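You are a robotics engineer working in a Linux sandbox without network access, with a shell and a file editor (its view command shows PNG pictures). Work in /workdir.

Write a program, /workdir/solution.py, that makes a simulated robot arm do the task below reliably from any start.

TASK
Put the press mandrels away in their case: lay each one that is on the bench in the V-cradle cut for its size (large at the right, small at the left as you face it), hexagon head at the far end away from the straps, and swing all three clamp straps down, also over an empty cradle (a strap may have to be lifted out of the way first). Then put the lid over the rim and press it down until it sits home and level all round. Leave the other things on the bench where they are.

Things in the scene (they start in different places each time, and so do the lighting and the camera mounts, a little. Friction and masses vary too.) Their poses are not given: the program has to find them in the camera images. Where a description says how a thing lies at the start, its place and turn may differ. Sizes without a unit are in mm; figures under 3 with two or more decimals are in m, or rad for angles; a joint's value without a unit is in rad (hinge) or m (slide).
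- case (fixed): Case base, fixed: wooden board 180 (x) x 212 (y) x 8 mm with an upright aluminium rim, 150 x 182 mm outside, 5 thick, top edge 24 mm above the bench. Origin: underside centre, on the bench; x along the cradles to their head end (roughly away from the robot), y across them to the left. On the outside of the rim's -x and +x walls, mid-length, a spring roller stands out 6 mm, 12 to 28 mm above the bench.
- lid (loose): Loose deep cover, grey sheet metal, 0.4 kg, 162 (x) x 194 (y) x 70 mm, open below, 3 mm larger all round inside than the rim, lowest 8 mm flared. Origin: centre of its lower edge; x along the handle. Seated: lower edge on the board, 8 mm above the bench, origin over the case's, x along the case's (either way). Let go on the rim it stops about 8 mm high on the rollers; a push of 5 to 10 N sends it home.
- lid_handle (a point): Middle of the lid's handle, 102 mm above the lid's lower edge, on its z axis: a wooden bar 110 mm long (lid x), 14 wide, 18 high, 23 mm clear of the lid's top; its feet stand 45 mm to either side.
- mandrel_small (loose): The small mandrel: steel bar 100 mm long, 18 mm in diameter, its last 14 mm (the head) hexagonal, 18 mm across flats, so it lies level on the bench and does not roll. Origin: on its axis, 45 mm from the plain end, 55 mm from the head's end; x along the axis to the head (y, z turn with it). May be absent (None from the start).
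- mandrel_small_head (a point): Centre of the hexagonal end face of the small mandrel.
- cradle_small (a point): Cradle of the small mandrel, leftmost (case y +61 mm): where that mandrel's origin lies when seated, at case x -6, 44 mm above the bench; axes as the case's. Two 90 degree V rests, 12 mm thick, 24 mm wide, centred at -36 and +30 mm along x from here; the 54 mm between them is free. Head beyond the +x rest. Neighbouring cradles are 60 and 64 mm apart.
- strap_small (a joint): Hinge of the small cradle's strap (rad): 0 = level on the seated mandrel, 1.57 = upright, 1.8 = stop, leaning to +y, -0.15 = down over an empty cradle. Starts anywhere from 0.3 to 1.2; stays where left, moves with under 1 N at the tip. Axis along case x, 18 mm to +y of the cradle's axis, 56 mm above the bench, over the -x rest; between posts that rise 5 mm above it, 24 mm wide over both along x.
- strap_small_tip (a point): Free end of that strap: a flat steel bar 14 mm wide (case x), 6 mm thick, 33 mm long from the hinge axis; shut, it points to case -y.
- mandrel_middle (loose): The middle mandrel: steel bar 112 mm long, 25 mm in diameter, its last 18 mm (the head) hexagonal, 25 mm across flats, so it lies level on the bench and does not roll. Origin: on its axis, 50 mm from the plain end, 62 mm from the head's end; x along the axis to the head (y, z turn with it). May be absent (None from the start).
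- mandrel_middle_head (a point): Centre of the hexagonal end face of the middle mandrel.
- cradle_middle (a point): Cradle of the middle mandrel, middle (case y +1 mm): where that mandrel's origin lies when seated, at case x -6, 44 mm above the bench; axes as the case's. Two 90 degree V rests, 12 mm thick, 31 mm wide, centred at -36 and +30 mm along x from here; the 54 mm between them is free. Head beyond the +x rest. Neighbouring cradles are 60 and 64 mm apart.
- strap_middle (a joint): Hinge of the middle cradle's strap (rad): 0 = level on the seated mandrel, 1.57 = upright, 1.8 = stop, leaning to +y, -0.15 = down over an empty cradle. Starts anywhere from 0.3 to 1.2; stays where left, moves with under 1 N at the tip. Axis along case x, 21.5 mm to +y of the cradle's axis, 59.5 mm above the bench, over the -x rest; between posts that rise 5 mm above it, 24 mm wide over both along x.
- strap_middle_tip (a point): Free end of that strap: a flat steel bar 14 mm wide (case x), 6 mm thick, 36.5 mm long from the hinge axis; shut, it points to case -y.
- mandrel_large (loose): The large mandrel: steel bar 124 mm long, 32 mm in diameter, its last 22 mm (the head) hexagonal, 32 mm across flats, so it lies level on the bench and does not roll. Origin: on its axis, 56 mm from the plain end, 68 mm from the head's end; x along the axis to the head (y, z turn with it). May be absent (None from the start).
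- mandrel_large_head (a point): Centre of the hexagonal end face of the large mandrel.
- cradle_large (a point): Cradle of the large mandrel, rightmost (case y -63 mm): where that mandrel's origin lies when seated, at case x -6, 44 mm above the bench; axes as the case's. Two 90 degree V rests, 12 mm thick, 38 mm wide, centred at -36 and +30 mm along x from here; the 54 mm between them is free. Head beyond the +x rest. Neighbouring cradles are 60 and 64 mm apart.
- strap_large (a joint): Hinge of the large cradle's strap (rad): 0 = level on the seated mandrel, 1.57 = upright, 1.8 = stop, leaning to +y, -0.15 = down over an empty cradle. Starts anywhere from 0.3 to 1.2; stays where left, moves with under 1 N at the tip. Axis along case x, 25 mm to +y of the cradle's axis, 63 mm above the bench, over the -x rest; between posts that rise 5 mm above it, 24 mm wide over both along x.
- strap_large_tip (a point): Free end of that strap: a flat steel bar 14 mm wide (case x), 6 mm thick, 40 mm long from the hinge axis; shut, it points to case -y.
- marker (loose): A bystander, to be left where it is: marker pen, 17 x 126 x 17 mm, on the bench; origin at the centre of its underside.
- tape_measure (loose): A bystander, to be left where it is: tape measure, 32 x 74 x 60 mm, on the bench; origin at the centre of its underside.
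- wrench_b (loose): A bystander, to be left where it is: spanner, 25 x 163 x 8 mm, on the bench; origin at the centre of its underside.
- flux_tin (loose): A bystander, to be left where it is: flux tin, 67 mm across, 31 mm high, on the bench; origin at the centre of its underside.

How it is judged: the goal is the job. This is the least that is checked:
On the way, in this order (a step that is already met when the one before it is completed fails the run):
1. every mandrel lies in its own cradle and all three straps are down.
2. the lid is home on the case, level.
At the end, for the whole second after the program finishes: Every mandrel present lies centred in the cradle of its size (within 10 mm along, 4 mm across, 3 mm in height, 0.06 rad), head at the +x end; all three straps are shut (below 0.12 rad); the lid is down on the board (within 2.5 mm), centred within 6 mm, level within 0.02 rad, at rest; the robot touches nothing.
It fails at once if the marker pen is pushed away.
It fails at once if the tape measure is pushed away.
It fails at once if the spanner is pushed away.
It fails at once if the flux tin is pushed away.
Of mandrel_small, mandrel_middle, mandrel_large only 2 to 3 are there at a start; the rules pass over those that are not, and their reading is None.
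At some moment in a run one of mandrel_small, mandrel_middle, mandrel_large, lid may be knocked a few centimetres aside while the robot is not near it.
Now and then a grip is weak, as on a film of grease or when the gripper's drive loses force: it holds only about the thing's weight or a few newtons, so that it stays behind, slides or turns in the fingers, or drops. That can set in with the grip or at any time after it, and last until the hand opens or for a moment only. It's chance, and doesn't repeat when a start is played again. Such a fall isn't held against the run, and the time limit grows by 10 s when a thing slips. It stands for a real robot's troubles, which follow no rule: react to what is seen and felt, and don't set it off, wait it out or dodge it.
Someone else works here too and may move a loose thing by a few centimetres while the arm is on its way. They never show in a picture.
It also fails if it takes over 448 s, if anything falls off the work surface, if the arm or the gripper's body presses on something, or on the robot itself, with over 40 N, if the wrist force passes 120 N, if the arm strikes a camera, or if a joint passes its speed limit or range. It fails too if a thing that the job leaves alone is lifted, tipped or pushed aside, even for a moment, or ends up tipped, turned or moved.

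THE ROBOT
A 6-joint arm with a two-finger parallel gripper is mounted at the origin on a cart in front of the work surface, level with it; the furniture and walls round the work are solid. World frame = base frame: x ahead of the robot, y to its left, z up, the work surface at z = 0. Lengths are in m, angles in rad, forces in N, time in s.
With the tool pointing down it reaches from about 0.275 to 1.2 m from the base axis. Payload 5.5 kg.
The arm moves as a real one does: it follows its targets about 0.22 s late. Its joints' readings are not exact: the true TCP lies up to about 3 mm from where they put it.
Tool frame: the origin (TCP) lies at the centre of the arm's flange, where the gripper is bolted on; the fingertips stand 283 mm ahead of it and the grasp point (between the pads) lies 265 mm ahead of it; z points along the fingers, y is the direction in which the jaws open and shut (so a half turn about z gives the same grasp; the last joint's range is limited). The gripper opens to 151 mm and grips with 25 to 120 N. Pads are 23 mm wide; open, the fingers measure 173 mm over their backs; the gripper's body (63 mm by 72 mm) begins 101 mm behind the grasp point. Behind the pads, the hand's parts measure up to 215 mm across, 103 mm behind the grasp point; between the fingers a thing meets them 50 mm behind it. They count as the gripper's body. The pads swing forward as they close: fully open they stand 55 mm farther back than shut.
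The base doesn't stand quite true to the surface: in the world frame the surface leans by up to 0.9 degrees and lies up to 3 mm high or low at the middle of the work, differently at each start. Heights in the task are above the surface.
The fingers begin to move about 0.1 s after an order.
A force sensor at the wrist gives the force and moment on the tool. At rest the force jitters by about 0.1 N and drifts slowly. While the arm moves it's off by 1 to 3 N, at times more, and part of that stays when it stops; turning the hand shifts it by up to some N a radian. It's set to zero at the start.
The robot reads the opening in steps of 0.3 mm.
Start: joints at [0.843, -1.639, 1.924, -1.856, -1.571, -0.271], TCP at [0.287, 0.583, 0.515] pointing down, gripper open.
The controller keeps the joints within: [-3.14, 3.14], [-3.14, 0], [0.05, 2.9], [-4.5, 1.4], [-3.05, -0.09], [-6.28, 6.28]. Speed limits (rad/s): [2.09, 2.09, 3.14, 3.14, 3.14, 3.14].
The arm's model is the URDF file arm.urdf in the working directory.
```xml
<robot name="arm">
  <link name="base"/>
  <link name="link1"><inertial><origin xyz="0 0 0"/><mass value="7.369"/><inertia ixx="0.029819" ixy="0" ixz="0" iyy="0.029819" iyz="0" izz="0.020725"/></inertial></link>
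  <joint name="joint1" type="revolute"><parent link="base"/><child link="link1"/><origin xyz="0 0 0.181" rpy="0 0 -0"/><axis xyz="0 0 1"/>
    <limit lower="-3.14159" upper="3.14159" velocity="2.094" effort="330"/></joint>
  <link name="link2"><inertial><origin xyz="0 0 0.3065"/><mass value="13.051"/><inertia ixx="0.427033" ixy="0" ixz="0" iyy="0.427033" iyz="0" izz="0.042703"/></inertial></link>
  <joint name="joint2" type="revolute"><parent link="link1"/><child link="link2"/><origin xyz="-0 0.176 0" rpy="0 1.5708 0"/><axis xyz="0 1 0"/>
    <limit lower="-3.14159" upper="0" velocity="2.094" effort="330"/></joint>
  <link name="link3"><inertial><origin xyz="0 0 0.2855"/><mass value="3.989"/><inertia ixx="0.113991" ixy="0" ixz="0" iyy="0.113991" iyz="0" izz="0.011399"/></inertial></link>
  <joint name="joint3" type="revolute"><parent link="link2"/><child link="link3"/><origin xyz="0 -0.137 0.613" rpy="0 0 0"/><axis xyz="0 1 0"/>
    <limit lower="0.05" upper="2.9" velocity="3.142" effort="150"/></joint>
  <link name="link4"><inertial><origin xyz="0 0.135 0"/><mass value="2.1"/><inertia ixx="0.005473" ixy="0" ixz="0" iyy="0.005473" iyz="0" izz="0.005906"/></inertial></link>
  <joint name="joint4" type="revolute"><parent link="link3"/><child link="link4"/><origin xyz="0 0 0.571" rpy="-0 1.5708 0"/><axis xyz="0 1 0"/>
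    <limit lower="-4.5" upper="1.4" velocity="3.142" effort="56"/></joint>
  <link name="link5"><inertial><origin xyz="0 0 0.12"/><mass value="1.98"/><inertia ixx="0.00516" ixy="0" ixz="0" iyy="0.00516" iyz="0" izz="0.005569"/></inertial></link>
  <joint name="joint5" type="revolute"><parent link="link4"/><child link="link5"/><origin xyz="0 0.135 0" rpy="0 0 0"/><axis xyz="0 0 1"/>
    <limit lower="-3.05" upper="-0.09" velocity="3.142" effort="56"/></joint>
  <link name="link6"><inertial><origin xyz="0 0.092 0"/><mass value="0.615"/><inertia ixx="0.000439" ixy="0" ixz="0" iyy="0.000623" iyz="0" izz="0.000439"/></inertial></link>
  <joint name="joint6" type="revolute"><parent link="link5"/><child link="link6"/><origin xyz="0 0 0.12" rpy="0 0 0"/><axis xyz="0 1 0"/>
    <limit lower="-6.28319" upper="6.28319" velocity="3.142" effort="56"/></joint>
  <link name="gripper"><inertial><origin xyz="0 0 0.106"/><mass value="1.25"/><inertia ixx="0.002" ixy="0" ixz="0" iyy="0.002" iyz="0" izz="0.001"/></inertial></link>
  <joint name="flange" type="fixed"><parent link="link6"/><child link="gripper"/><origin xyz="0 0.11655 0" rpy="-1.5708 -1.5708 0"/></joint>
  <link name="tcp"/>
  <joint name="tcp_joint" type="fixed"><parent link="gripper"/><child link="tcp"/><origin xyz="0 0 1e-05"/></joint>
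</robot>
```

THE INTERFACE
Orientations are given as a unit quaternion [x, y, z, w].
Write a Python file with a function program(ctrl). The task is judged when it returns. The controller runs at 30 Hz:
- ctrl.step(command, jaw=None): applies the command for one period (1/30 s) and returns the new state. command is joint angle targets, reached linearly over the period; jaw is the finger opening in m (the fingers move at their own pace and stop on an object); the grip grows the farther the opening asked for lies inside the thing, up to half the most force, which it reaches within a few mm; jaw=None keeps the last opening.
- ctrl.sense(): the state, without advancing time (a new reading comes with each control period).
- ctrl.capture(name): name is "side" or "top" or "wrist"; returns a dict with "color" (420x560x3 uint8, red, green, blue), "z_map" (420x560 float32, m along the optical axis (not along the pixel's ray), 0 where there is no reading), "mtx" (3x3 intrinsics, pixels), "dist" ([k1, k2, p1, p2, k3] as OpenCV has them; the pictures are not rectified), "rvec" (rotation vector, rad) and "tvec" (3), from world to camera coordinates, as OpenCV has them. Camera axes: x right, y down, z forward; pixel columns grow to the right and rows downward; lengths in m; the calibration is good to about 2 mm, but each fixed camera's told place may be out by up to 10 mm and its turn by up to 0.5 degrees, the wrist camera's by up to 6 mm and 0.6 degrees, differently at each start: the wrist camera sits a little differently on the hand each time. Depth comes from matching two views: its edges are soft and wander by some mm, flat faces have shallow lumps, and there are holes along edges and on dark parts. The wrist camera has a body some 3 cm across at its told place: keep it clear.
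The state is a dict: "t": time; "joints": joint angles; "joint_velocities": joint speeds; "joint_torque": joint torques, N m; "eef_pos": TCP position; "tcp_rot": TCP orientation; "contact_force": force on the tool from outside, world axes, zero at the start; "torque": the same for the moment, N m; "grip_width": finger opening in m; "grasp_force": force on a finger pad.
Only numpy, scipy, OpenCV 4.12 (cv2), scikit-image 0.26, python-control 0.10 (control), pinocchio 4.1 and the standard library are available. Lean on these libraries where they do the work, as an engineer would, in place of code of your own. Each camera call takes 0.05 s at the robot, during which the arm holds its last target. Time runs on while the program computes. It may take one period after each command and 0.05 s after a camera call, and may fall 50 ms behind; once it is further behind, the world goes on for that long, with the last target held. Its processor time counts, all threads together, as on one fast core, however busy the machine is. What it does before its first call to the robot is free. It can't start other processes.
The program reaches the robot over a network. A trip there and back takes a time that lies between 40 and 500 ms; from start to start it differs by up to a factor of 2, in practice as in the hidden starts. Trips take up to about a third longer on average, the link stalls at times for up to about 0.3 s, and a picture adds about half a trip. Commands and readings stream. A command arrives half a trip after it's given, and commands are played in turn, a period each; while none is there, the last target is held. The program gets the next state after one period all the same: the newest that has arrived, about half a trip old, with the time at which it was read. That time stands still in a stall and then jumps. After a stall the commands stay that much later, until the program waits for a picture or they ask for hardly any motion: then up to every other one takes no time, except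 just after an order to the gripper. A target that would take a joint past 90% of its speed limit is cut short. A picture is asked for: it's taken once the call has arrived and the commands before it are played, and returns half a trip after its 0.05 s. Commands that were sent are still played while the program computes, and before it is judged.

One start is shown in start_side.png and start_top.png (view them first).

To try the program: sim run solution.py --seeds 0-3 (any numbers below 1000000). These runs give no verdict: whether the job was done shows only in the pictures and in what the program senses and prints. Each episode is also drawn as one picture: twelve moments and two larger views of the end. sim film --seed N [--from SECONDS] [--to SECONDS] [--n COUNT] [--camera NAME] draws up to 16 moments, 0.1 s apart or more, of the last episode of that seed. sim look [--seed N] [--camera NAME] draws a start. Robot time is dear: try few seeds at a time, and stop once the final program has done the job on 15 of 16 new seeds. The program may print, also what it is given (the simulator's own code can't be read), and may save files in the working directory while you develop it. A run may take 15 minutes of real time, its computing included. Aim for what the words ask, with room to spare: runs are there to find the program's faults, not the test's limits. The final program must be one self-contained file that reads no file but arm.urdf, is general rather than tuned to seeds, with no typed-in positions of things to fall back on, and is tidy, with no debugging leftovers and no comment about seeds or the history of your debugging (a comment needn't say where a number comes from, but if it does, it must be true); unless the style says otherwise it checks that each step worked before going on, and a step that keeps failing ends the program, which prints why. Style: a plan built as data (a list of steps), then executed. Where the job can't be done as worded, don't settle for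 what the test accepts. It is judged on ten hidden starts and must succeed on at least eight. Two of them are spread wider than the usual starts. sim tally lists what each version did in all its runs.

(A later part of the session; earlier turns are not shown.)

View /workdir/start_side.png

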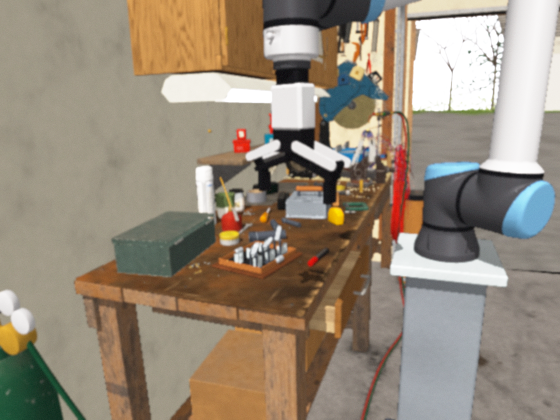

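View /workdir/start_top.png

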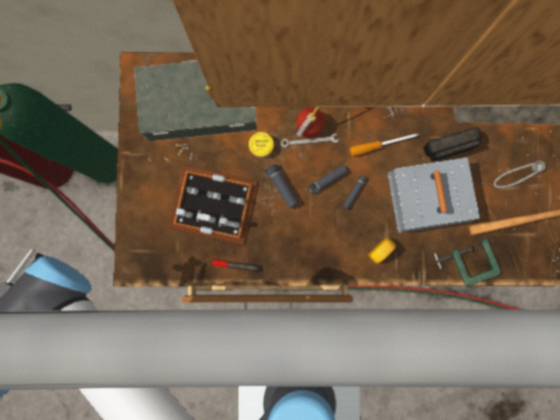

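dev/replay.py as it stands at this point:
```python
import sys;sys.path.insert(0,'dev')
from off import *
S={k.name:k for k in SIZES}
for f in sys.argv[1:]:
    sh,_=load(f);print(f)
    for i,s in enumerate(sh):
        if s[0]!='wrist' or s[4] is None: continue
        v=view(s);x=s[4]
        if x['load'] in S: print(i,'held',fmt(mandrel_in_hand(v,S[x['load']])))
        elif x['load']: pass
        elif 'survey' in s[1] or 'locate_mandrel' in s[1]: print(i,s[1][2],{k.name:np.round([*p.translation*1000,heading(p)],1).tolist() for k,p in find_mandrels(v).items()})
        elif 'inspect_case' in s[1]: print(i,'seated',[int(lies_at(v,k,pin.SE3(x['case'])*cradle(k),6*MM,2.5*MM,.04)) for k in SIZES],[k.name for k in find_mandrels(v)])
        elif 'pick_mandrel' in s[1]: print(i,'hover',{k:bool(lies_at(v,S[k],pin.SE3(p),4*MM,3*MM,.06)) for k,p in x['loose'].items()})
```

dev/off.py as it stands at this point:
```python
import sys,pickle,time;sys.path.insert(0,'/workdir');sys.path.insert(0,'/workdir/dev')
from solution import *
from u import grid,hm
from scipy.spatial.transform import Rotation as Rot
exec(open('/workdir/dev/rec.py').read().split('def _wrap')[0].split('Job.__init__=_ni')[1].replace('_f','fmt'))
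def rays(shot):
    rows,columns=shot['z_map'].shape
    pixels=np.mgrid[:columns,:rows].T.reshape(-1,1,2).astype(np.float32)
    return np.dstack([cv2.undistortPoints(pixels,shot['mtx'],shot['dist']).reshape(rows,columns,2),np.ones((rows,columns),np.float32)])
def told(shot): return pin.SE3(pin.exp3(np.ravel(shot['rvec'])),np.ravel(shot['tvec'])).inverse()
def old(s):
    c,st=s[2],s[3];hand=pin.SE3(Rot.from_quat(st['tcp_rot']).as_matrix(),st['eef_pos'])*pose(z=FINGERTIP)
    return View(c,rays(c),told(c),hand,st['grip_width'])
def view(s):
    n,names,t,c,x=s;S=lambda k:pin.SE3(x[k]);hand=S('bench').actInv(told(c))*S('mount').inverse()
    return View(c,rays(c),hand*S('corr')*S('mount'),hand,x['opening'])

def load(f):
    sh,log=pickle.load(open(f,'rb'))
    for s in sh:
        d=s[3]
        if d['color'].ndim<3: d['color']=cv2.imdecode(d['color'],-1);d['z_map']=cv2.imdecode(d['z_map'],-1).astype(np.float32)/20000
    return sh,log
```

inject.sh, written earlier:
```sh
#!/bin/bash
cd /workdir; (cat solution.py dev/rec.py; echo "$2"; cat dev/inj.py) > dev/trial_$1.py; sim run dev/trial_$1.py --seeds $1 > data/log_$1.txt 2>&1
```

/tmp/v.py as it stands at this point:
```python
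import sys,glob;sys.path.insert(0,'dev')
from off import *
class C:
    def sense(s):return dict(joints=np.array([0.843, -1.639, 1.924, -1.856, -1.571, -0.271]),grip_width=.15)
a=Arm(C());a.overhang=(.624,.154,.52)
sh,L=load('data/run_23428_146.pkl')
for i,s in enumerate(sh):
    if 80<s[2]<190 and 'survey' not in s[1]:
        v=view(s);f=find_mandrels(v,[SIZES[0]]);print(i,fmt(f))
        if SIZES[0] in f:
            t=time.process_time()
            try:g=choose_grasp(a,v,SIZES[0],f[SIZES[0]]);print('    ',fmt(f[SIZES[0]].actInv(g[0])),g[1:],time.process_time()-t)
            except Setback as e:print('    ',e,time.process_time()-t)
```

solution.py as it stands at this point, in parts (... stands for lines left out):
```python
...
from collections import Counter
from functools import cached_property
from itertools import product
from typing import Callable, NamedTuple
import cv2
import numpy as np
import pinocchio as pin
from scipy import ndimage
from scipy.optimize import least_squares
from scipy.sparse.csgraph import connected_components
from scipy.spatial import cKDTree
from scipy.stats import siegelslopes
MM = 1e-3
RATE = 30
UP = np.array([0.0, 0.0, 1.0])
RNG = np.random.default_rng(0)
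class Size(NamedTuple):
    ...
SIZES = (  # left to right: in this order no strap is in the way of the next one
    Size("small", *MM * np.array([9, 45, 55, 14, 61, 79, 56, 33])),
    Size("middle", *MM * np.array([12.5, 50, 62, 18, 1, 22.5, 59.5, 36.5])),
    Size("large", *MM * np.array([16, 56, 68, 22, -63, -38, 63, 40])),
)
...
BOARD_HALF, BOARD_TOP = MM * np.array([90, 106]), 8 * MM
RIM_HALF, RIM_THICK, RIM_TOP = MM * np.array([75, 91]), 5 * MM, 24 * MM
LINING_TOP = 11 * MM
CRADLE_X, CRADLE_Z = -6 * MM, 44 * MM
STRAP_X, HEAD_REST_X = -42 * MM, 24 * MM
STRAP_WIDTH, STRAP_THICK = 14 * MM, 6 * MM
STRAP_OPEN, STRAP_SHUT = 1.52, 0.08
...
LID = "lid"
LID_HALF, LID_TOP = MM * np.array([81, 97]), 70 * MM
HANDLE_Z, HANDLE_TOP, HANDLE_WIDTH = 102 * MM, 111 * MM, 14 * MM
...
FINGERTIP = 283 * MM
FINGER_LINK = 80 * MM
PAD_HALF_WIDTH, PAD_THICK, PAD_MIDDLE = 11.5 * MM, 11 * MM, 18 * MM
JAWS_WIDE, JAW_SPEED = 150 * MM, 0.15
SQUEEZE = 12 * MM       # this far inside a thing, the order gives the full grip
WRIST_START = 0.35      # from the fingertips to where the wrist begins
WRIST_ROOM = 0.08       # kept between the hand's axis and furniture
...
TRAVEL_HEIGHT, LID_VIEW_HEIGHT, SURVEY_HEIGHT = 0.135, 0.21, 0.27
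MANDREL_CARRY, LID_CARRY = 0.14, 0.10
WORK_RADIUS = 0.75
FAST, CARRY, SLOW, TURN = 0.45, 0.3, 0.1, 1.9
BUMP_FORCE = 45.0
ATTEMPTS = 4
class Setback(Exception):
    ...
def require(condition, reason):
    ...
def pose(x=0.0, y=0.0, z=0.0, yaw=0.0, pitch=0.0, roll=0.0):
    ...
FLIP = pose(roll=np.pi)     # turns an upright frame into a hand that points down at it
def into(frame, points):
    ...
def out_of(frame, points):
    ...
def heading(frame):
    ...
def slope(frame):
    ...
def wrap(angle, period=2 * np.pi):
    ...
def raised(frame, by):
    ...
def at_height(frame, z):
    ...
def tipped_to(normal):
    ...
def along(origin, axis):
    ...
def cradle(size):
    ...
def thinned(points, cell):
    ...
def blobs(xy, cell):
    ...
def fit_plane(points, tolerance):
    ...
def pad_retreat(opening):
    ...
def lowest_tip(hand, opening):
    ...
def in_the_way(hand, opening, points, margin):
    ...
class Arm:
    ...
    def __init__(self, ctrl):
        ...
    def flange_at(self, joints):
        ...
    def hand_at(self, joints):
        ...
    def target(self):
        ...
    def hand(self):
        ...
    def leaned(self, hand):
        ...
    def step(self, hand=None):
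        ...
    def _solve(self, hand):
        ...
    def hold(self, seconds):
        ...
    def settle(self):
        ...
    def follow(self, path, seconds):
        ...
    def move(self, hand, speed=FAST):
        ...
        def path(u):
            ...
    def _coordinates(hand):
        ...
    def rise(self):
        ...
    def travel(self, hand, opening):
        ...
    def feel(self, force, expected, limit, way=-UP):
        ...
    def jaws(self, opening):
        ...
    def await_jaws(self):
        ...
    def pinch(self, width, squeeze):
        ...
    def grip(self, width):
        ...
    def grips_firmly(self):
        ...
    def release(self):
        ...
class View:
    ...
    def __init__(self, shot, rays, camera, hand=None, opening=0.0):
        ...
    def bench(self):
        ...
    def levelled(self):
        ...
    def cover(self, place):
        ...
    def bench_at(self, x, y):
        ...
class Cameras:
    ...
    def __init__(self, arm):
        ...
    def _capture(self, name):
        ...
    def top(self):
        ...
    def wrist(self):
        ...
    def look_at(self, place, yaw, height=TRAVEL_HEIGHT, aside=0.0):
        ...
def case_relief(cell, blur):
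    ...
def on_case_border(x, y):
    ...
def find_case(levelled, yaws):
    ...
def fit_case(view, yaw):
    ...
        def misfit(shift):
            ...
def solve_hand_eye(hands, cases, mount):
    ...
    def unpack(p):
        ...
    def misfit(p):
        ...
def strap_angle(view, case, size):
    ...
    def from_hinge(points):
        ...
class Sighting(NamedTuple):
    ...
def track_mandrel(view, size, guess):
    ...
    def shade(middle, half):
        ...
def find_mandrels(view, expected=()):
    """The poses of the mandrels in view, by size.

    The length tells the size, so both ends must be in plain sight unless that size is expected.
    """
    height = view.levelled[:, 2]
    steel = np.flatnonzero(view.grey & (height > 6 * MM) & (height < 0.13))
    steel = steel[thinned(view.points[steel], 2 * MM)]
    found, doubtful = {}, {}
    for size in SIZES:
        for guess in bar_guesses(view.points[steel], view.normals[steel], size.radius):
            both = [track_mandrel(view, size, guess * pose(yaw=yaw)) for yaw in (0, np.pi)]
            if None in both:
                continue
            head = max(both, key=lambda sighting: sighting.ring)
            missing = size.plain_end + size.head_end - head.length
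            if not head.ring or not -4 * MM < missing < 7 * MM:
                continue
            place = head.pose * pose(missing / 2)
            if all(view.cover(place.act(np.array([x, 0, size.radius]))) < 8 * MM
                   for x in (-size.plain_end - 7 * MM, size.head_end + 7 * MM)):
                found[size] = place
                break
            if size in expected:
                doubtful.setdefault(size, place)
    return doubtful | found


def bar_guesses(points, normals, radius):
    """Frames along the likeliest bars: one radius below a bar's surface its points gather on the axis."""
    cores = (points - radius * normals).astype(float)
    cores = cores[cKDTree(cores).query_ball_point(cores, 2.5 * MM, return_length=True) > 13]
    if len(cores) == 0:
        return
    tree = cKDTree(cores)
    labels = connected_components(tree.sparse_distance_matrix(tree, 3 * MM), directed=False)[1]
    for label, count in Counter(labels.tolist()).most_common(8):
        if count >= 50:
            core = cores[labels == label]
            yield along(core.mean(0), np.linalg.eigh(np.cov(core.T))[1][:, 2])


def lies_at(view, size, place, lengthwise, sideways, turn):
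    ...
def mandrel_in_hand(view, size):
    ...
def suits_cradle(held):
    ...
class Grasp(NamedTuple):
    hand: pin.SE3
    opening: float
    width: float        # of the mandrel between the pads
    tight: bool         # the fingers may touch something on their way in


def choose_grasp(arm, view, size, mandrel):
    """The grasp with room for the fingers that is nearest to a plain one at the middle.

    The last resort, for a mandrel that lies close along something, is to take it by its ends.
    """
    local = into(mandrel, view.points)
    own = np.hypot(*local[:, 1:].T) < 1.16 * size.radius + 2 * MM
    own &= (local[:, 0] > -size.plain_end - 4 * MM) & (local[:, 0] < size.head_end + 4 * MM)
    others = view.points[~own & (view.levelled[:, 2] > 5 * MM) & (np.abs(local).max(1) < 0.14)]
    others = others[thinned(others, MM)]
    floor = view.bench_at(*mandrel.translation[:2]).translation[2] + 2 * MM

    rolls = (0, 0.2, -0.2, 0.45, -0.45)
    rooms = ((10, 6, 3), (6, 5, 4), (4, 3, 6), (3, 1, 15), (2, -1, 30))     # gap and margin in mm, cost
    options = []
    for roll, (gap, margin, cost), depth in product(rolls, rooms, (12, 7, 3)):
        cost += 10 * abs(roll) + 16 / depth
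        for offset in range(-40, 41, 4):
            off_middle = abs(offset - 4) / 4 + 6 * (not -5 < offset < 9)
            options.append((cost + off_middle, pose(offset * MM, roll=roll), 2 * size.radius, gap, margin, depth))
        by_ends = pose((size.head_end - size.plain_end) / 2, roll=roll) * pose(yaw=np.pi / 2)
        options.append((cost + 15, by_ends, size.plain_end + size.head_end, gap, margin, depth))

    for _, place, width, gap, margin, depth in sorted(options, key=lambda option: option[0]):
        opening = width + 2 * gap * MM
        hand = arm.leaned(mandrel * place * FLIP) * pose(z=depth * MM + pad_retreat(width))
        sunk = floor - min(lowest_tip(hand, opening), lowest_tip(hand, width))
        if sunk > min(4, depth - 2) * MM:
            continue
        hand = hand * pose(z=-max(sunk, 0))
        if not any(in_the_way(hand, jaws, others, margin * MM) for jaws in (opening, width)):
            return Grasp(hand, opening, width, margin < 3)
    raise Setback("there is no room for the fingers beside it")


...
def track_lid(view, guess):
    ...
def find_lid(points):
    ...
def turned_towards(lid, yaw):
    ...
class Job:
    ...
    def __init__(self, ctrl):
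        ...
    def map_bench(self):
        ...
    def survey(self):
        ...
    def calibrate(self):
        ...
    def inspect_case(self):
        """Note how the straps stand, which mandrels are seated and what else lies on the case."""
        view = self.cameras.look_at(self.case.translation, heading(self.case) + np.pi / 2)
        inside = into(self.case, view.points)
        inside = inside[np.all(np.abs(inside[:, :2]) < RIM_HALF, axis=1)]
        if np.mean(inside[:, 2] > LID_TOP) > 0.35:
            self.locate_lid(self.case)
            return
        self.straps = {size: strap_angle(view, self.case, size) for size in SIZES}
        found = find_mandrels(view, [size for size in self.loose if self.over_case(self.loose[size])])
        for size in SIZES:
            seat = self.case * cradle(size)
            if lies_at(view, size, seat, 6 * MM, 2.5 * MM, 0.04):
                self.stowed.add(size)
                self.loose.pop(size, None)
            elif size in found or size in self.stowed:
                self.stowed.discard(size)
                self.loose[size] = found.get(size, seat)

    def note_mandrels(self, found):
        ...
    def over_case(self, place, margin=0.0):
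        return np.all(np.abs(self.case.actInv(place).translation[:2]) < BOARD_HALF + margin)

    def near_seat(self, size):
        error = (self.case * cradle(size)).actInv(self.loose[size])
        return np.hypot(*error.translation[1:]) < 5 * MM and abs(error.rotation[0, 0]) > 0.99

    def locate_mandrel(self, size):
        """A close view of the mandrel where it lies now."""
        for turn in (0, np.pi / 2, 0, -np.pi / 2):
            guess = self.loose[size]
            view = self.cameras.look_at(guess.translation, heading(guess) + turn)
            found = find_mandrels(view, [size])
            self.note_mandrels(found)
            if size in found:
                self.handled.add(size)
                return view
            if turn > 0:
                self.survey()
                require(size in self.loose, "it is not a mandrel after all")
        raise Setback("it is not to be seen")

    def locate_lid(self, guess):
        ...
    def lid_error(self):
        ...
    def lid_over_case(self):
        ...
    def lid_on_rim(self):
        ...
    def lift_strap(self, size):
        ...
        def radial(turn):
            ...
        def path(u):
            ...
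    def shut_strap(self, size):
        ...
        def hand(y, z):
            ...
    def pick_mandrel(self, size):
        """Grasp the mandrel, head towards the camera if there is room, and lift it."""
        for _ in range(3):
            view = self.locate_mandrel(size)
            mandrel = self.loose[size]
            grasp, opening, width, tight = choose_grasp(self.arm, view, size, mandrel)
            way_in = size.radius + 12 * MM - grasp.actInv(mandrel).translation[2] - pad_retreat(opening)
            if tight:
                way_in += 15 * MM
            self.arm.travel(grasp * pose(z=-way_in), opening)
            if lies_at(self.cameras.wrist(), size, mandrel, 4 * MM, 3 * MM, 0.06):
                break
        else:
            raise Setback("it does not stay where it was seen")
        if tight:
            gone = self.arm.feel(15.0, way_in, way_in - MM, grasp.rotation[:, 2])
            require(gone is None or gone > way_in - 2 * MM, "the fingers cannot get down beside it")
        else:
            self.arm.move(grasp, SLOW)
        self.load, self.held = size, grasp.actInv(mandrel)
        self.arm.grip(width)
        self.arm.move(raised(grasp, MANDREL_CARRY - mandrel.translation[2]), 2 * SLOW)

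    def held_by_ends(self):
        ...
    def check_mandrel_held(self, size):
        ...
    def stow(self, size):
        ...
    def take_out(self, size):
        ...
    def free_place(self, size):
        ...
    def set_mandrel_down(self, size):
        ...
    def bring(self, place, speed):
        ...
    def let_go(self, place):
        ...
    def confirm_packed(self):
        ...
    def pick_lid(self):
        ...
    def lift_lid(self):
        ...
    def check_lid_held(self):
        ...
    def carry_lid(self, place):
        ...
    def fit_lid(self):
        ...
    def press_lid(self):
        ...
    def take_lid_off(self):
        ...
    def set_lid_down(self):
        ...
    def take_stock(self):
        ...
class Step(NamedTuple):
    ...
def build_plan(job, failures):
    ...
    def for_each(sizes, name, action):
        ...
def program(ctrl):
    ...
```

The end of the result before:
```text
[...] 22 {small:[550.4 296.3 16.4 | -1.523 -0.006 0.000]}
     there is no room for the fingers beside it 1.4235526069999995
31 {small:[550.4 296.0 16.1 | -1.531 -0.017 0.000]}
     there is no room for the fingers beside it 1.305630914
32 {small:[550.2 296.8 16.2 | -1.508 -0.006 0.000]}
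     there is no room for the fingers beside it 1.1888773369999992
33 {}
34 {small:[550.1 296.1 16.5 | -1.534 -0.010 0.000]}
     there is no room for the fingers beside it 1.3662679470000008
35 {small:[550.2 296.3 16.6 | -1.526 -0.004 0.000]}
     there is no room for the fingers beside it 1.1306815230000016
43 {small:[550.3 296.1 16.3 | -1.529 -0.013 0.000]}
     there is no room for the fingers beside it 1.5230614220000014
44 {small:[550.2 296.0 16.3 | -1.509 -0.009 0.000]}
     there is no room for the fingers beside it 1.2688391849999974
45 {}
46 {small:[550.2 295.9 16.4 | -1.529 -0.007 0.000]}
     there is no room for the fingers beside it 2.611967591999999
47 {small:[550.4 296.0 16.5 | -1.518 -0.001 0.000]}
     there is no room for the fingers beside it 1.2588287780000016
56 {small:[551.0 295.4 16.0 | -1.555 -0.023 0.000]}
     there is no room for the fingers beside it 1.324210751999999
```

```bash
cd /workdir; python3 - <<'E'
s=open('solution.py').read()
def rep(a,b):
    global s
    assert s.count(a)==1,a
    s=s.replace(a,b)
rep("def choose_grasp(arm, view, size, mandrel):","def choose_grasp(arm, view, size, mandrel, ground):")
rep('''    The last resort, for a mandrel that lies close along something, is to take it by its ends.
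''','''    The last resort, for a mandrel that lies close along something, is to take it by its ends.
    ground is the height above the bench of what it lies on.
''')
rep("others = view.points[~own & (view.levelled[:, 2] > 5 * MM) & (np.abs(local).max(1) < 0.14)]","others = view.points[~own & (view.levelled[:, 2] > ground + 5 * MM) & (np.abs(local).max(1) < 0.14)]")
rep(".translation[2] + 2 * MM\n\n    rolls",".translation[2] + ground + 2 * MM\n\n    rolls")
rep('''            grasp, opening, width, tight = choose_grasp(self.arm, view, size, mandrel)
''','''            ground = BOARD_TOP if self.over_case(mandrel) else 0.0
            grasp, opening, width, tight = choose_grasp(self.arm, view, size, mandrel, ground)
''')
open('solution.py','w').write(s)
E
sed -i 's/f\[SIZES\[0\]\]);print/f[SIZES[0]],.008);print/' /tmp/v.py; OMP_NUM_THREADS=1 python3 /tmp/v.py; python3 dev/replay.py data/run_23898_39.pkl | grep -v survey
```

```text
20 {}
21 {small:[550.2 296.1 16.2 | -1.534 -0.014 0.000]}
     [-28.0 0.0 -6.2 | 0.000 0.000 3.142] (np.float64(0.026000000000000002), np.float64(0.018000000000000002), False) 0.1861298429999998
22 {small:[550.4 296.3 16.4 | -1.523 -0.006 0.000]}
     [-32.0 0.0 -6.7 | 0.000 0.000 3.142] (np.float64(0.026000000000000002), np.float64(0.018000000000000002), False) 0.19767117499999998
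31 {small:[550.4 296.0 16.1 | -1.531 -0.017 0.000]}
     [-28.0 0.0 -6.0 | 0.000 0.000 3.142] (np.float64(0.026000000000000002), np.float64(0.018000000000000002), False) 0.07935504499999979
32 {small:[550.2 296.8 16.2 | -1.508 -0.006 0.000]}
     [-28.0 -0.0 -6.6 | 0.000 0.000 3.142] (np.float64(0.026000000000000002), np.float64(0.018000000000000002), False) 0.07894639100000056
33 {}
34 {small:[550.1 296.1 16.5 | -1.534 -0.010 0.000]}
     [-28.0 -0.0 -6.6 | 0.000 0.000 3.142] (np.float64(0.026000000000000002), np.float64(0.018000000000000002), False) 0.08586436999999947
35 {small:[550.2 296.3 16.6 | -1.526 -0.004 0.000]}
     [-32.0 0.0 -7.0 | 0.000 -0.000 3.142] (np.float64(0.026000000000000002), np.float64(0.018000000000000002), False) 0.10014161800000032
43 {small:[550.3 296.1 16.3 | -1.529 -0.013 0.000]}
     [-28.0 -0.0 -6.3 | 0.000 -0.000 3.142] (np.float64(0.026000000000000002), np.float64(0.018000000000000002), False) 0.10485033600000015
44 {small:[550.2 296.0 16.3 | -1.509 -0.009 0.000]}
     [-28.0 0.0 -6.6 | 0.000 0.000 3.142] (np.float64(0.026000000000000002), np.float64(0.018000000000000002), False) 0.08655622299999877
45 {}
46 {small:[550.2 295.9 16.4 | -1.529 -0.007 0.000]}
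     [-28.0 -0.0 -6.7 | 0.000 0.000 3.142] (np.float64(0.026000000000000002), np.float64(0.018000000000000002), False) 0.08956048599999988
47 {small:[550.4 296.0 16.5 | -1.518 -0.001 0.000]}
     [-32.0 0.0 -7.0 | 0.000 -0.000 3.142] (np.float64(0.026000000000000002), np.float64(0.018000000000000002), False) 0.09292297100000013
56 {small:[551.0 295.4 16.0 | -1.555 -0.023 0.000]}
     [-28.0 -0.0 -5.6 | 0.000 0.000 3.142] (np.float64(0.026000000000000002), np.float64(0.018000000000000002), False) 0.08827394599999927
data/run_23898_39.pkl
13 seated [0, 0, 0] []
14 seated [0, 0, 0] []
15 seated [0, 0, 0] []
16 seated [0, 0, 0] []
17 look_at {'small': [501.3, 118.8, 8.7, -2.0]}
18 hover {'small': True, 'large': False, 'middle': False}
19 look_at {'small': [493.4, 112.6, 8.9, 0.0], 'large': [506.6, -27.5, 16.2, -2.0]}
20 seated [0, 0, 0] []
21 look_at {'small': [587.8, -86.9, 16.7, 2.1], 'middle': [590.4, -94.5, 12.9, 2.1]}
22 hover {'small': False, 'large': True, 'middle': True}
23 held [-2.6 0.0 -8.0 | 0.000 0.051 3.142]
24 held [-3.1 0.0 -8.0 | 0.000 0.050 3.142]
25 seated [0, 1, 0] ['middle']
26 look_at {'small': [492.7, 112.6, 9.1, -0.0], 'large': [505.8, -28.5, 16.2, -2.0]}
27 hover {'small': False, 'large': True}
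28 held [-2.6 0.0 -13.4 | 0.000 0.009 3.142]
29 seated [0, 1, 0] ['middle']
30 look_at {'small': [494.2, 112.1, 8.9, 0.0], 'middle': [457.2, 357.5, 44.3, -0.1], 'large': [465.4, 176.0, 16.1, 0.1]}
31 hover {'small': True, 'large': True}
32 held [-2.7 0.0 -13.0 | 0.000 -0.002 3.142]
33 held [-3.1 0.0 -13.0 | 0.000 -0.001 3.142]
34 seated [0, 1, 1] ['middle', 'large']
35 look_at {'small': [493.5, 112.6, 9.1, 0.0]}
36 hover {'small': True}
37 held [-3.7 0.0 -6.6 | 0.000 0.003 3.142]
38 held [-3.7 0.0 -6.6 | 0.000 0.002 3.142]
39 seated [1, 1, 1] ['small', 'middle', 'large']
40 seated [1, 1, 1] ['middle', 'large']
41 seated [1, 1, 1] ['large']
42 seated [1, 1, 1] []
43 seated [1, 1, 1] []
52 seated [1, 1, 1] []
53 seated [1, 1, 1] []
57 seated [1, 1, 1] []
58 seated [1, 1, 1] []
```

```bash
cd /workdir; python3 - <<'E'
s=open('solution.py').read()
def rep(a,b):
    global s
    assert s.count(a)==1,a
    s=s.replace(a,b)
rep('''    for size in SIZES:
        for guess in bar_guesses(view.points[steel], view.normals[steel], size.radius):
''','''    for size in reversed(SIZES):    # part of a large bar can pass for a small one, but not the reverse
        for guess in bar_guesses(view.points[steel], view.normals[steel], size.radius):
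''')
rep('''            place = head.pose * pose(missing / 2)
''','''            place = head.pose * pose(missing / 2)
            taken = any(np.linalg.norm(place.translation - other.translation) < 18 * MM
                        for other in found.values())
            if taken or seen_radius(view, size, place) > size.radius + 1.2 * MM:
                continue
''')
rep('''def bar_guesses(''','''def seen_radius(view, size, place):
    """The radius of the shaft that lies at this pose; the soft depth makes it seem a little less."""
    x, y, z = into(place, view.points).T
    shaft = (np.abs(x) < 35 * MM) & (z > 0) & (np.abs(np.hypot(y, z) - size.radius) < 3 * MM)
    y, z = y[shaft], z[shaft]
    return least_squares(lambda p: np.hypot(y - p[0], z - p[1]) - p[2] / 1e3, [0, 0, size.radius * 1e3],
                         loss="soft_l1", f_scale=MM, x_scale=[MM, MM, 1]).x[2] * MM


def bar_guesses(''')
rep('''    return least_squares(lambda p: np.hypot(y - p[0], z - p[1]) - p[2] / 1e3, [0, 0, size.radius * 1e3],
                         loss="soft_l1", f_scale=MM, x_scale=[MM, MM, 1]).x[2] * MM
''','''    return least_squares(lambda p: (np.hypot(y - p[0], z - p[1]) - p[2]) / MM, [0, 0, size.radius],
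                         loss="soft_l1", x_scale=MM).x[2]
''')
open('solution.py','w').write(s)
E
cat > /tmp/v2.py <<'E'
import sys,glob;sys.path.insert(0,'dev')
from off import *
import collections
D=collections.defaultdict(list)
for f in glob.glob('data/r*.pkl'):
  sh,_=load(f)
  for i,s in enumerate(sh):
    if s[0]!='wrist' or s[4] is None or not('survey' in s[1] or 'locate_mandrel' in s[1]): continue
    v=view(s);F=find_mandrels(v,SIZES)
    if f.endswith('39.pkl') or any(abs(p.translation[1])>.3 for p in F.values()):print(f,i,{k.name:np.round(p.translation*1000).tolist() for k,p in F.items()})
    for k,p in F.items():
        D['true',k.name,'survey' in s[1]].append((seen_radius(v,k,p)-k.radius)*1000)
        if k!=SIZES[0]:
            o=SIZES[SIZES.index(k)-1];t=track_mandrel(v,o,p*pose(z=k.radius-o.radius))
            if t:D['wrong',o.name,'survey' in s[1]].append((seen_radius(v,o,t.pose)-o.radius)*1000)
for k in sorted(D):print(k,len(D[k]),np.round(np.percentile(D[k],[0,10,50,90,100]),1))
E
python3 /tmp/v2.py
```

```text
data/run_23898_39.pkl 2 {}
data/run_23898_39.pkl 3 {'small': [502.0, 126.0, 5.0]}
data/run_23898_39.pkl 4 {'large': [507.0, -22.0, 10.0], 'small': [503.0, 125.0, 5.0]}
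data/run_23898_39.pkl 5 {'large': [508.0, -24.0, 10.0], 'middle': [592.0, -89.0, 6.0]}
data/run_23898_39.pkl 6 {'middle': [593.0, -90.0, 7.0]}
data/run_23898_39.pkl 7 {}
data/run_23898_39.pkl 8 {}
data/run_23898_39.pkl 17 {'small': [501.0, 119.0, 9.0]}
data/run_23898_39.pkl 19 {'large': [507.0, -27.0, 16.0], 'small': [493.0, 113.0, 9.0]}
data/run_23898_39.pkl 21 {'middle': [590.0, -94.0, 13.0]}
data/run_23898_39.pkl 26 {'large': [506.0, -28.0, 16.0], 'small': [493.0, 113.0, 9.0]}
data/run_23898_39.pkl 30 {'large': [465.0, 176.0, 16.0], 'middle': [457.0, 358.0, 44.0], 'small': [494.0, 112.0, 9.0]}
data/run_23898_39.pkl 35 {'small': [493.0, 113.0, 9.0]}
('true', 'large', False) 11 [-1.8 -0.9 -0.5 -0.1  0. ]
('true', 'large', True) 17 [-2.9 -2.2 -1.3 -0.2  0.6]
('true', 'middle', False) 9 [-1.  -0.9 -0.6 -0.1 -0.1]
('true', 'middle', True) 19 [-2.9 -2.3 -1.4  0.   0.2]
('true', 'small', False) 25 [-1.7 -1.2 -1.  -0.   0.4]
('true', 'small', True) 18 [-2.4 -1.9 -1.2 -0.8 -0.6]
('wrong', 'middle', False) 11 [1.8 2.6 3.2 3.4 3.5]
('wrong', 'middle', True) 17 [0.9 1.2 2.3 3.1 3.2]
('wrong', 'small', False) 9 [2.9 2.9 3.2 3.4 3.5]
('wrong', 'small', True) 19 [0.7 1.3 2.3 3.3 4.9]
```

```bash
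cd /workdir; time (dev/inject.sh 4 "DROPS=[('small',-.05),('middle',-.045),('large',-.075)];ENDS=[]" &
dev/inject.sh 7 "DROPS=[('middle',-.02),('large',-.09),('small',.03)];ENDS=[]" & wait); cat data/log_4.txt data/log_7.txt
```

```text
seed 4: ran (262.63 s, 13.88 s of it while the program computed)
  peaks (forces smoothed over 0.04 s; joint_speed as a share of its limit): {'wrist_N': 30.45, 'joint_speed': 0.69}
  printed:
       0.0 s  map the bench
                 . map_bench ((0.5017, 0.3657, -0.4374), (0.6243, 0.1537, 0.5184))
       0.0 s  find the things
                 . survey ({middle:[539.3 73.9 14.6 | 2.040 -0.005 0.000], small:[464.5 -87.4 12.3 | -1.215 0.002 0.000], large:[563.2 -157.2 18.3 | 1.693 -0.010 -0.000]}, [533.5 -354.7 -0.4 | -0.262 0.000 0.000])
      16.1 s  calibrate the wrist camera
                 . solve_hand_eye ([-1.6 0.1 0.3 | -0.001 0.003 -0.003], [506.9 298.9 1.3 | -0.210 0.006 -0.003], 0.0005)
                 . feel (0.0000, 0.0065)
      38.8 s  inspect the case
                 . inspect_case ({small:0.4000, middle:0.7300, large:0.7400}, ())
      41.5 s  lift the small strap
                 . inspect_case ({small:1.7800, middle:0.7300, large:0.7400}, ())
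      49.7 s  lift the middle strap
                 . inspect_case ({small:1.7800, middle:1.8200, large:0.7400}, ())
      57.8 s  lift the large strap
                 . inspect_case ({small:1.7800, middle:1.8400, large:1.8600}, ())
      65.8 s  stow the small mandrel
                 . choose_grasp ([465.5 -88.3 8.7 | -1.216 -0.014 0.000], [4.0 -0.0 -6.7 | 0.000 0.000 3.142], 0.0380, False)
                 . mandrel_in_hand [-2.7 0.0 -5.3 | 0.000 -0.007 3.142]
       >>> DROP ('small', -0.05) [ 0.007 -0.044  0.134] 79.9667
              setback: it slipped out of the fingers
      81.1 s  take stock
                 . inspect_case ({small:1.7800, middle:1.8400, large:1.7400}, ())
      84.1 s  stow the small mandrel
                 . choose_grasp ([557.7 307.5 16.4 | -1.700 -0.004 0.000], [4.9 -3.5 -20.2 | 1.571 0.172 -3.138], 0.1080, False)
              setback: it needs another grasp
      95.6 s  take stock
                 . feel (0.0070, 0.0069)
                 . inspect_case ({small:1.7900, middle:1.8100, large:1.7500}, ())
     113.0 s  stow the middle mandrel
                 . choose_grasp ([539.8 72.4 12.1 | 2.035 -0.004 -0.000], [4.0 0.0 -10.8 | 0.000 0.000 3.142], 0.0450, False)
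                 . mandrel_in_hand [-4.1 0.0 -9.1 | 0.000 0.004 3.142]
       >>> DROP ('middle', -0.045) [ 0.014 -0.042  0.131] 124.8833
              setback: it slipped out of the fingers
     126.0 s  take stock
                 . inspect_case ({small:1.7600, middle:1.8400, large:1.7400}, ())
     129.0 s  stow the middle mandrel
                 . choose_grasp ([512.1 261.8 41.7 | 0.225 0.037 -0.000], [0.0 -0.0 -4.0 | 0.000 -0.000 3.142], 0.0450, False)
                 . mandrel_in_hand [0.8 0.0 -2.3 | 0.000 -0.006 3.142]
                 . mandrel_in_hand [0.9 0.0 -2.3 | 0.000 -0.007 3.142]
                 . feel (0.0040, 0.0060)
                 . inspect_case ({small:1.7900, middle:1.8300, large:1.7500}, (middle))
     148.7 s  stow the large mandrel
                 . choose_grasp ([564.1 -159.1 15.9 | 1.685 -0.004 0.000], [3.9 -0.5 -13.6 | 0.000 0.004 3.103], 0.0520, False)
                 . mandrel_in_hand [-3.2 0.0 -11.8 | 0.000 0.009 3.142]
       >>> DROP ('large', -0.075) [ 0.002 -0.075  0.128] 162.35
              setback: it slipped out of the fingers
     163.5 s  take stock
                 . inspect_case ({small:1.7800, middle:1.8400, large:1.8600}, (middle, large))
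     167.0 s  stow the small mandrel
                 . choose_grasp ([441.7 43.2 8.6 | 1.559 -0.009 0.000], [4.0 -0.0 -6.7 | 0.000 0.000 3.142], 0.0380, False)
                 . mandrel_in_hand [-3.3 0.0 -4.9 | 0.000 -0.001 3.142]
                 . mandrel_in_hand [-2.8 0.0 -5.1 | 0.000 -0.007 3.142]
                 . feel (0.0040, 0.0058)
                 . inspect_case ({small:1.8000, middle:1.8400, large:1.8600}, (middle, small, large))
     188.7 s  shut the small strap
                 . feel (0.0030, 0.0030)
                 . inspect_case ({small:-0.0100, middle:1.8200, large:1.7500}, (middle, small, large))
     197.5 s  shut the middle strap
                 . feel (0.0030, 0.0030)
                 . inspect_case ({small:0.0000, middle:-0.0300, large:1.8600}, (middle, small, large))
     206.4 s  shut the large strap
                 . feel (0.0030, 0.0029)
                 . inspect_case ({small:0.0000, middle:-0.0200, large:-0.0100}, (middle, small, large))
     215.4 s  confirm that all is packed
                 . inspect_case ({small:0.0000, middle:-0.0200, large:-0.0200}, (middle, small, large))
     217.5 s  put the lid over the rim
                 . locate_lid ([534.3 -359.5 1.0 | -0.261 -0.001 -0.002], (0.6589, 0.0520, -0.0070, 0.0025))
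                 . check_lid_held [0.3 0.4 85.7 | -0.010 -0.001 -3.141]
                 . check_lid_held [0.3 0.4 85.7 | -0.003 -0.001 3.142]
                 . feel (0.0160, 0.0227)
                 . locate_lid ([507.8 299.3 8.8 | -0.206 -0.008 0.001], (0.0009, 0.0039, 0.0008, 0.0077))
     251.8 s  press the lid home
                 . feel (0.0048, 0.0049)
                 . locate_lid ([507.7 299.4 8.2 | -0.209 0.000 0.001], (0.0009, 0.0002, 0.0002, 0.0009))
    Done: the mandrels are strapped in and the lid is home.
    data/run_25103_146.pkl
seed 4 drawn, picture: /workdir/pics/film_11_4.png
1 run
seed 7: stopped at 142.70 s: the force at the wrist passed 120 N (142.7 s, 9.76 s of it while the program computed)
  peaks (forces smoothed over 0.04 s; joint_speed as a share of its limit): {'wrist_N': 125.65, 'joint_speed': 0.63}; upsets: ['mandrel_middle knocked at 31.2 s']
  printed:
       0.0 s  map the bench
                 . map_bench ((0.5048, 0.3628, -0.4347), (0.6148, 0.1371, 0.4841))
       0.0 s  find the things
                 . survey ({small:[446.1 51.7 11.3 | 1.191 -0.023 0.000], large:[597.5 -71.5 18.8 | 1.568 -0.021 0.000], middle:[475.5 -119.0 13.4 | 0.065 -0.018 -0.000]}, [518.4 -282.1 0.0 | 1.200 0.001 0.001])
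      15.8 s  calibrate the wrist camera
                 . solve_hand_eye ([-0.0 1.4 0.4 | 0.001 0.005 0.001], [502.0 320.7 6.7 | -0.138 -0.007 0.014], 0.0002)
                 . feel (0.0000, 0.0096)
      39.2 s  inspect the case
                 . inspect_case ({small:0.3500, middle:0.3400, large:0.7700}, ())
      42.0 s  lift the small strap
                 . inspect_case ({small:1.7600, middle:0.3400, large:0.7700}, ())
      50.1 s  lift the middle strap
                 . inspect_case ({small:1.7600, middle:1.8000, large:0.7600}, ())
      58.2 s  lift the large strap
                 . inspect_case ({small:1.7700, middle:1.8000, large:1.7300}, ())
      66.2 s  stow the small mandrel
                 . choose_grasp ([447.3 53.9 9.1 | 1.197 -0.009 0.000], [4.0 0.0 -7.1 | 0.000 -0.000 3.142], 0.0380, False)
              setback: it slipped out of the fingers
      75.1 s  take stock
                 . inspect_case ({small:1.7700, middle:1.8300, large:1.7200}, ())
      80.0 s  stow the middle mandrel
                 . choose_grasp ([429.0 -142.9 12.9 | 0.099 -0.005 0.000], [4.0 -1.3 -6.6 | 0.000 -0.000 2.942], 0.0450, False)
                 . mandrel_in_hand [-4.2 0.0 -5.5 | 0.000 0.007 3.142]
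       >>> DROP ('middle', -0.02) [-0.002 -0.019  0.134] 93.0667
              setback: it slipped out of the fingers
      94.2 s  take stock
                 . inspect_case ({small:1.7600, middle:1.8000, large:1.6400}, ())
      97.6 s  stow the middle mandrel
                 . choose_grasp ([504.3 321.7 43.8 | -0.138 -0.007 0.000], [4.0 -0.0 -13.0 | 0.000 0.000 3.142], 0.0450, False)
                 . mandrel_in_hand [-2.8 0.0 -12.2 | 0.000 0.003 3.142]
                 . mandrel_in_hand [-2.8 0.0 -12.2 | 0.000 0.001 3.142]
                 . feel (0.0040, 0.0050)
                 . inspect_case ({small:1.7500, middle:1.8200, large:1.6400}, (middle))
     116.9 s  stow the large mandrel
                 . choose_grasp ([598.2 -71.8 16.0 | 1.555 -0.010 0.000], [4.0 -1.6 -11.4 | 0.002 -0.002 3.006], 0.0520, False)
                 . mandrel_in_hand [-2.8 0.0 -10.6 | 0.000 -0.003 3.142]
       >>> DROP ('large', -0.09) [ 0.01  -0.089  0.129] 129.4833
              setback: it slipped out of the fingers
     130.6 s  take stock
                 . inspect_case ({small:1.7700, middle:1.8000, large:1.6500}, (middle))
     133.9 s  stow the large mandrel
                 . choose_grasp ([506.4 256.7 44.0 | -0.141 -0.002 0.000], [4.0 0.0 -13.6 | 0.000 0.000 3.142], 0.0520, False)
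    data/run_24704_152.pkl
seed 7 drawn, picture: /workdir/pics/film_12_7.png
1 run

real	15m0.704s
user	0m0.181s
sys	0m0.037s
```

```bash
cd /workdir; cat > /tmp/v.py <<'E'
import sys,glob;sys.path.insert(0,'dev')
from off import *
sh,L=load('data/run_24704_152.pkl')
k=(L[:,0]>73)&(L[:,0]<76);print(np.round(L[k][::4][:,[0,7,10,11,12,13,14,15]],4))
k=(L[:,0]>139.5);print(np.round(L[k][::3][:,[0,7,10,11,12,13,14,15]],4))
cv2.imwrite('/tmp/a.png',cv2.resize(grid([s[3]['color'][...,::-1] for s in sh[-3:]]+[hm(sh[-2][3],0,.12)],2),None,fx=1.5,fy=1.5))
E
python3 /tmp/v.py; sim film --seed 7 --from 140.5 --to 142.7 --n 6 --camera wrist
```

View /tmp/a.png

```text
[[73.0417  0.038   0.3128 -0.1638 -0.2584 -0.1335  0.0379  0.    ]
 [73.1667  0.038   0.3118 -0.2932 -0.0111  0.4024  0.0379  0.    ]
 [73.3     0.038   0.3063 -0.151  -0.0204  0.2078  0.0379  0.    ]
 [73.45    0.006   0.2966 -0.7285  0.2839 -0.1554  0.0379  0.    ]
 [73.5917  0.006   0.2902 -0.0689 -0.188  -0.1364  0.0379  0.    ]
 [73.725   0.006   0.288   0.0236  0.0361 -0.4691  0.0379  0.    ]
 [73.8333  0.006   0.2874 -0.179   0.2787 -0.2087  0.0379  0.    ]
 [73.9917  0.006   0.2871 -0.1921  0.1008 -0.2445  0.0184  0.1849]
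 [74.125   0.006   0.2878 -2.4454  0.2588 13.7904  0.0126 61.3416]
 [74.25    0.006   0.2877  2.0931 -0.4504  0.0756  0.0134 54.1251]
 [74.375   0.006   0.2871  0.1878 -0.4461  0.3007  0.0176  4.4383]
 [74.5083  0.006   0.2871  0.3894 -0.3278  0.231   0.0176  3.9043]
 [74.65    0.006   0.2871  0.1601 -0.1293  0.2606  0.0176  3.8889]
 [74.775   0.006   0.2872  0.2794 -0.1402 -0.6591  0.0176  3.8121]
 [74.925   0.006   0.2898  0.3566 -0.3567 -0.6656  0.0176  3.607 ]
 [75.05    0.006   0.2958  0.0329 -0.2818 -0.4092  0.0171  1.547 ]
 [75.1917  0.028   0.3087 -0.0836 -0.3354 -1.0573  0.006   0.    ]
 [75.325   0.028   0.3281  0.3902 -0.1332 -0.1133  0.006   0.    ]
 [75.45    0.028   0.3504  0.2256  0.4008 -0.5108  0.006   0.    ]
 [75.575   0.028   0.373  -0.4248 -0.1637  1.2372  0.006   0.    ]
 [75.7167  0.028   0.3893  0.0934 -0.1701  1.4062  0.0216  0.    ]
 [75.8333  0.028   0.3943 -0.2799 -0.2143  0.3958  0.0279  0.    ]
 [75.9917  0.028   0.3964  0.0095  0.1003 -0.0764  0.0279  0.    ]]
[[139.5083   0.052    0.3768  -0.0757  -0.9473  -0.5789   0.0521   0.    ]
 [139.575    0.052    0.369    0.7616  -1.2849  -1.0613   0.0521   0.    ]
 [140.2667   0.052    0.3559  -0.1488  -1.2129  -0.1059   0.0521   0.    ]
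 [140.3917   0.052    0.3559   0.0108  -1.1628  -0.1242   0.0521   0.    ]
 [140.4917   0.052    0.3559  -0.0931  -1.2939   0.079    0.0521   0.    ]
 [140.5833   0.052    0.3559   0.0973  -1.1505   0.0167   0.0521   0.    ]
 [140.6917   0.052    0.3559  -0.0843  -0.9462   0.0642   0.0521   0.    ]
 [140.7917   0.052    0.3556  -0.2163  -0.9263   0.3031   0.0521   0.    ]
 [140.8917   0.052    0.3537   0.1083  -1.2503   0.551    0.0521   0.    ]
 [140.9583   0.052    0.3509   0.199   -1.1032   0.2813   0.0521   0.    ]
 [141.0667   0.052    0.3437   0.1711  -1.3497   0.1139   0.0521   0.    ]
 [141.1917   0.052    0.3335  -0.3595  -0.9877  -0.7448   0.0521   0.    ]
 [141.2833   0.02     0.327    0.2655  -0.7592  -1.004    0.0521   0.    ]
 [141.3917   0.02     0.3222  -0.0493  -0.8854  -0.6027   0.0521   0.    ]
 [141.4917   0.02     0.3201  -0.1945  -0.9957  -0.1663   0.0521   0.    ]
 [141.6      0.02     0.3192  -0.2896  -0.9951  -0.1445   0.0521   0.    ]
 [141.6417   0.02     0.319   -0.1873  -0.9958   0.0345   0.0521   0.    ]
 [141.7833   0.02     0.3188 -18.6122 -10.8392  40.8812   0.0358  35.2637]
 [141.8833   0.02     0.3193 -15.5041  -8.4431  26.9914   0.0342  58.3341]
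 [141.95     0.02     0.3193 -15.2671  -8.5408  27.1472   0.0342  58.3606]
 [142.1      0.02     0.3193 -15.7471  -8.5976  27.3569   0.0342  58.3799]
 [142.1917   0.02     0.3193 -15.6301  -8.6363  27.5429   0.0342  58.3819]
 [142.275    0.02     0.3193 -15.8839  -8.5016  27.6406   0.0342  58.3828]
 [142.3917   0.02     0.3193 -15.9023  -8.6743  27.3392   0.0342  58.3826]
 [142.4833   0.02     0.3193 -13.314   -8.1328  23.2094   0.0342  58.7008]]
picture: /workdir/pics/part_1_7.png
```

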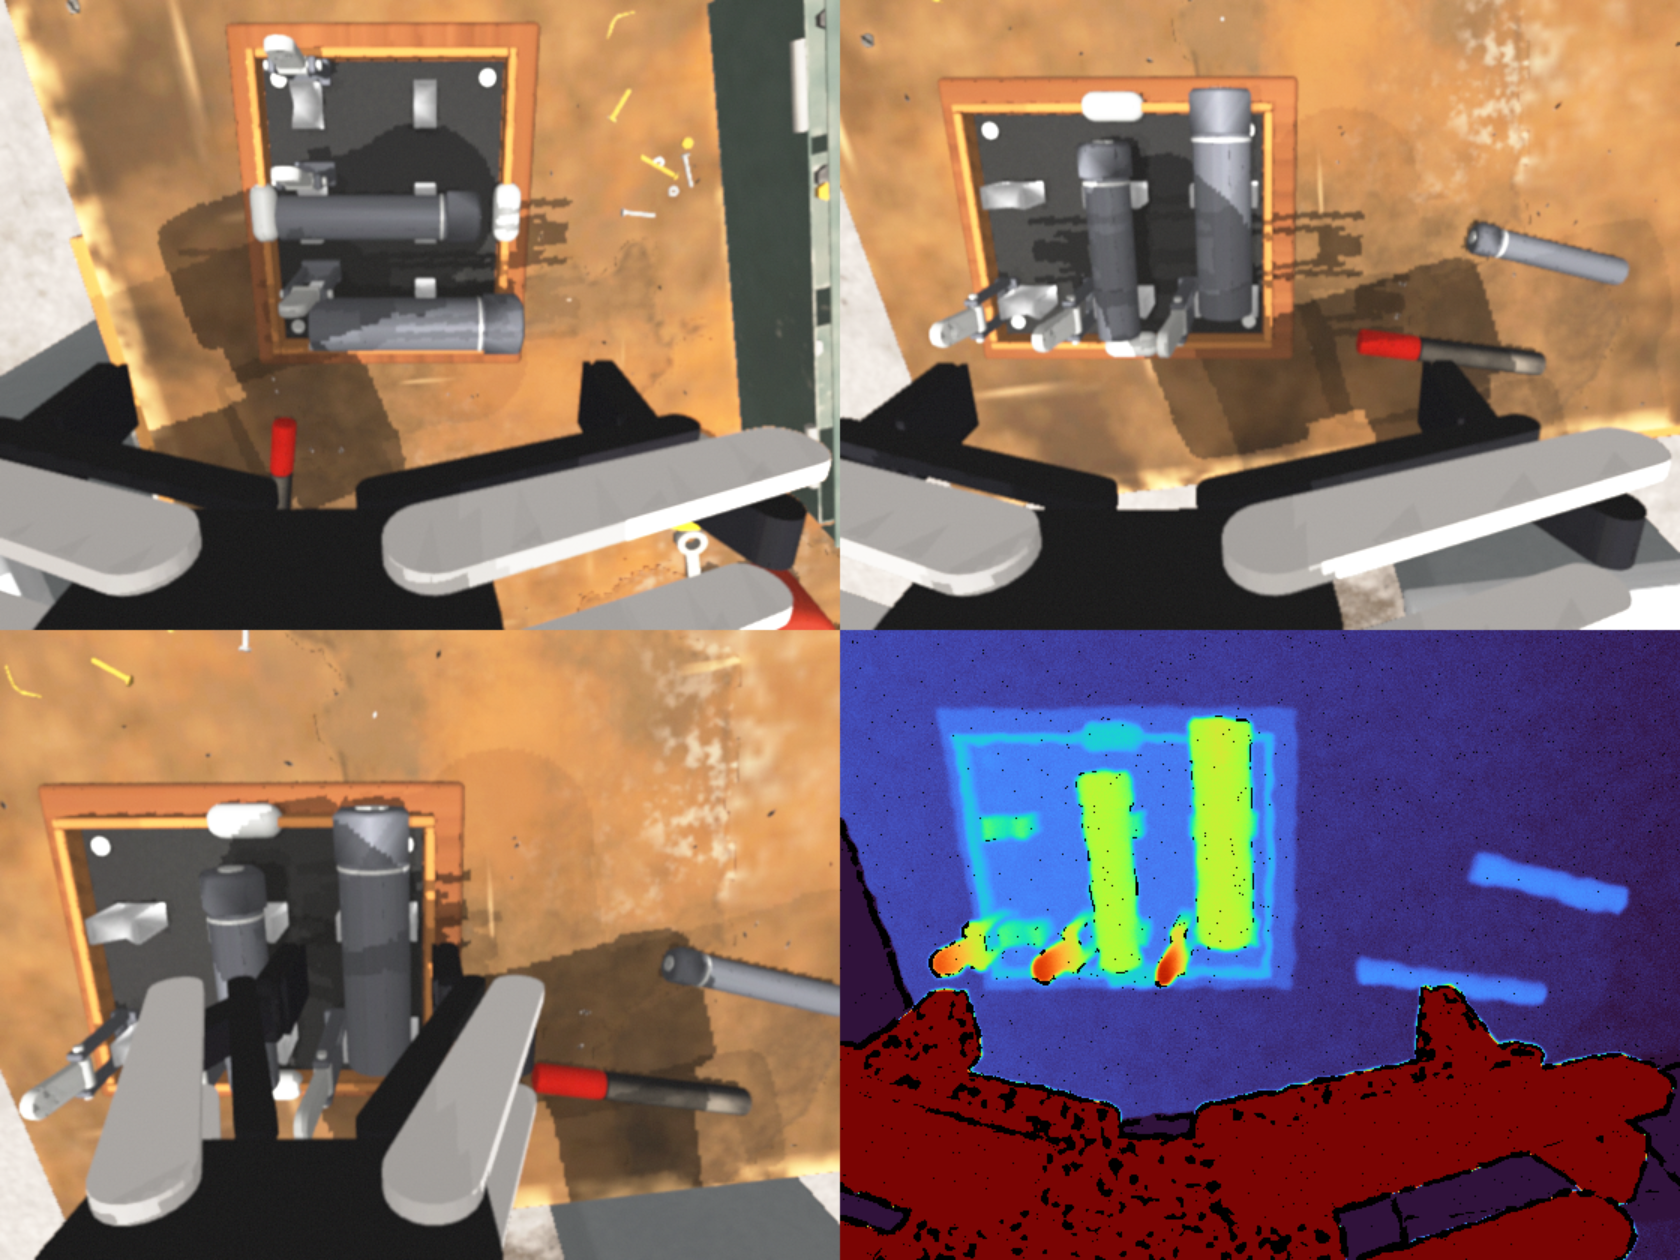

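```bash
cd /workdir; cat > /tmp/v.py <<'E'
import glob,pickle,numpy as np,collections
D=collections.defaultdict(list)
for f in glob.glob('data/run*.pkl'):
    L=pickle.load(open(f,'rb'))[1]
    for j in (.002,.006,.013,.020,.088):
        k=(abs(L[:,7]-j)<1e-4)&(L[:,15]>35)
        if k.any():D[j].append(np.round((np.percentile(L[k,14],[1,50,99])-j-.012)*1000,1).tolist())
for j in D:print(j+.012,D[j])
E
python3 /tmp/v.py
```

```text
0.018000000000000002 [[-5.4, -5.4, -3.1], [-5.6, -5.6, -5.4], [-5.6, -5.6, -5.4], [-5.6, -5.6, -5.4], [-5.6, -5.6, -5.4], [-5.6, -5.6, -5.4]]
0.025 [[-5.0, -4.0, -3.7], [-4.2, -4.2, -4.0], [-4.2, -4.2, -4.2], [-5.3, -5.3, -4.2], [-4.5, -4.5, -4.5]]
0.032 [[-3.9, -3.9, 2.2], [-3.6, -3.6, -3.3], [-3.6, -3.6, -3.3], [-3.6, -3.6, -3.3], [-3.6, -3.6, -3.3], [-3.6, -3.6, -3.3]]
0.014 [[-3.0, -3.0, -3.0], [-3.0, -3.0, -3.0], [-3.0, -3.0, -3.0], [-3.0, -3.0, -3.0], [-4.3, -3.0, -3.0]]
0.09999999999999999 [[-2.4, -2.4, -2.2], [-2.2, -2.2, -1.9]]
```

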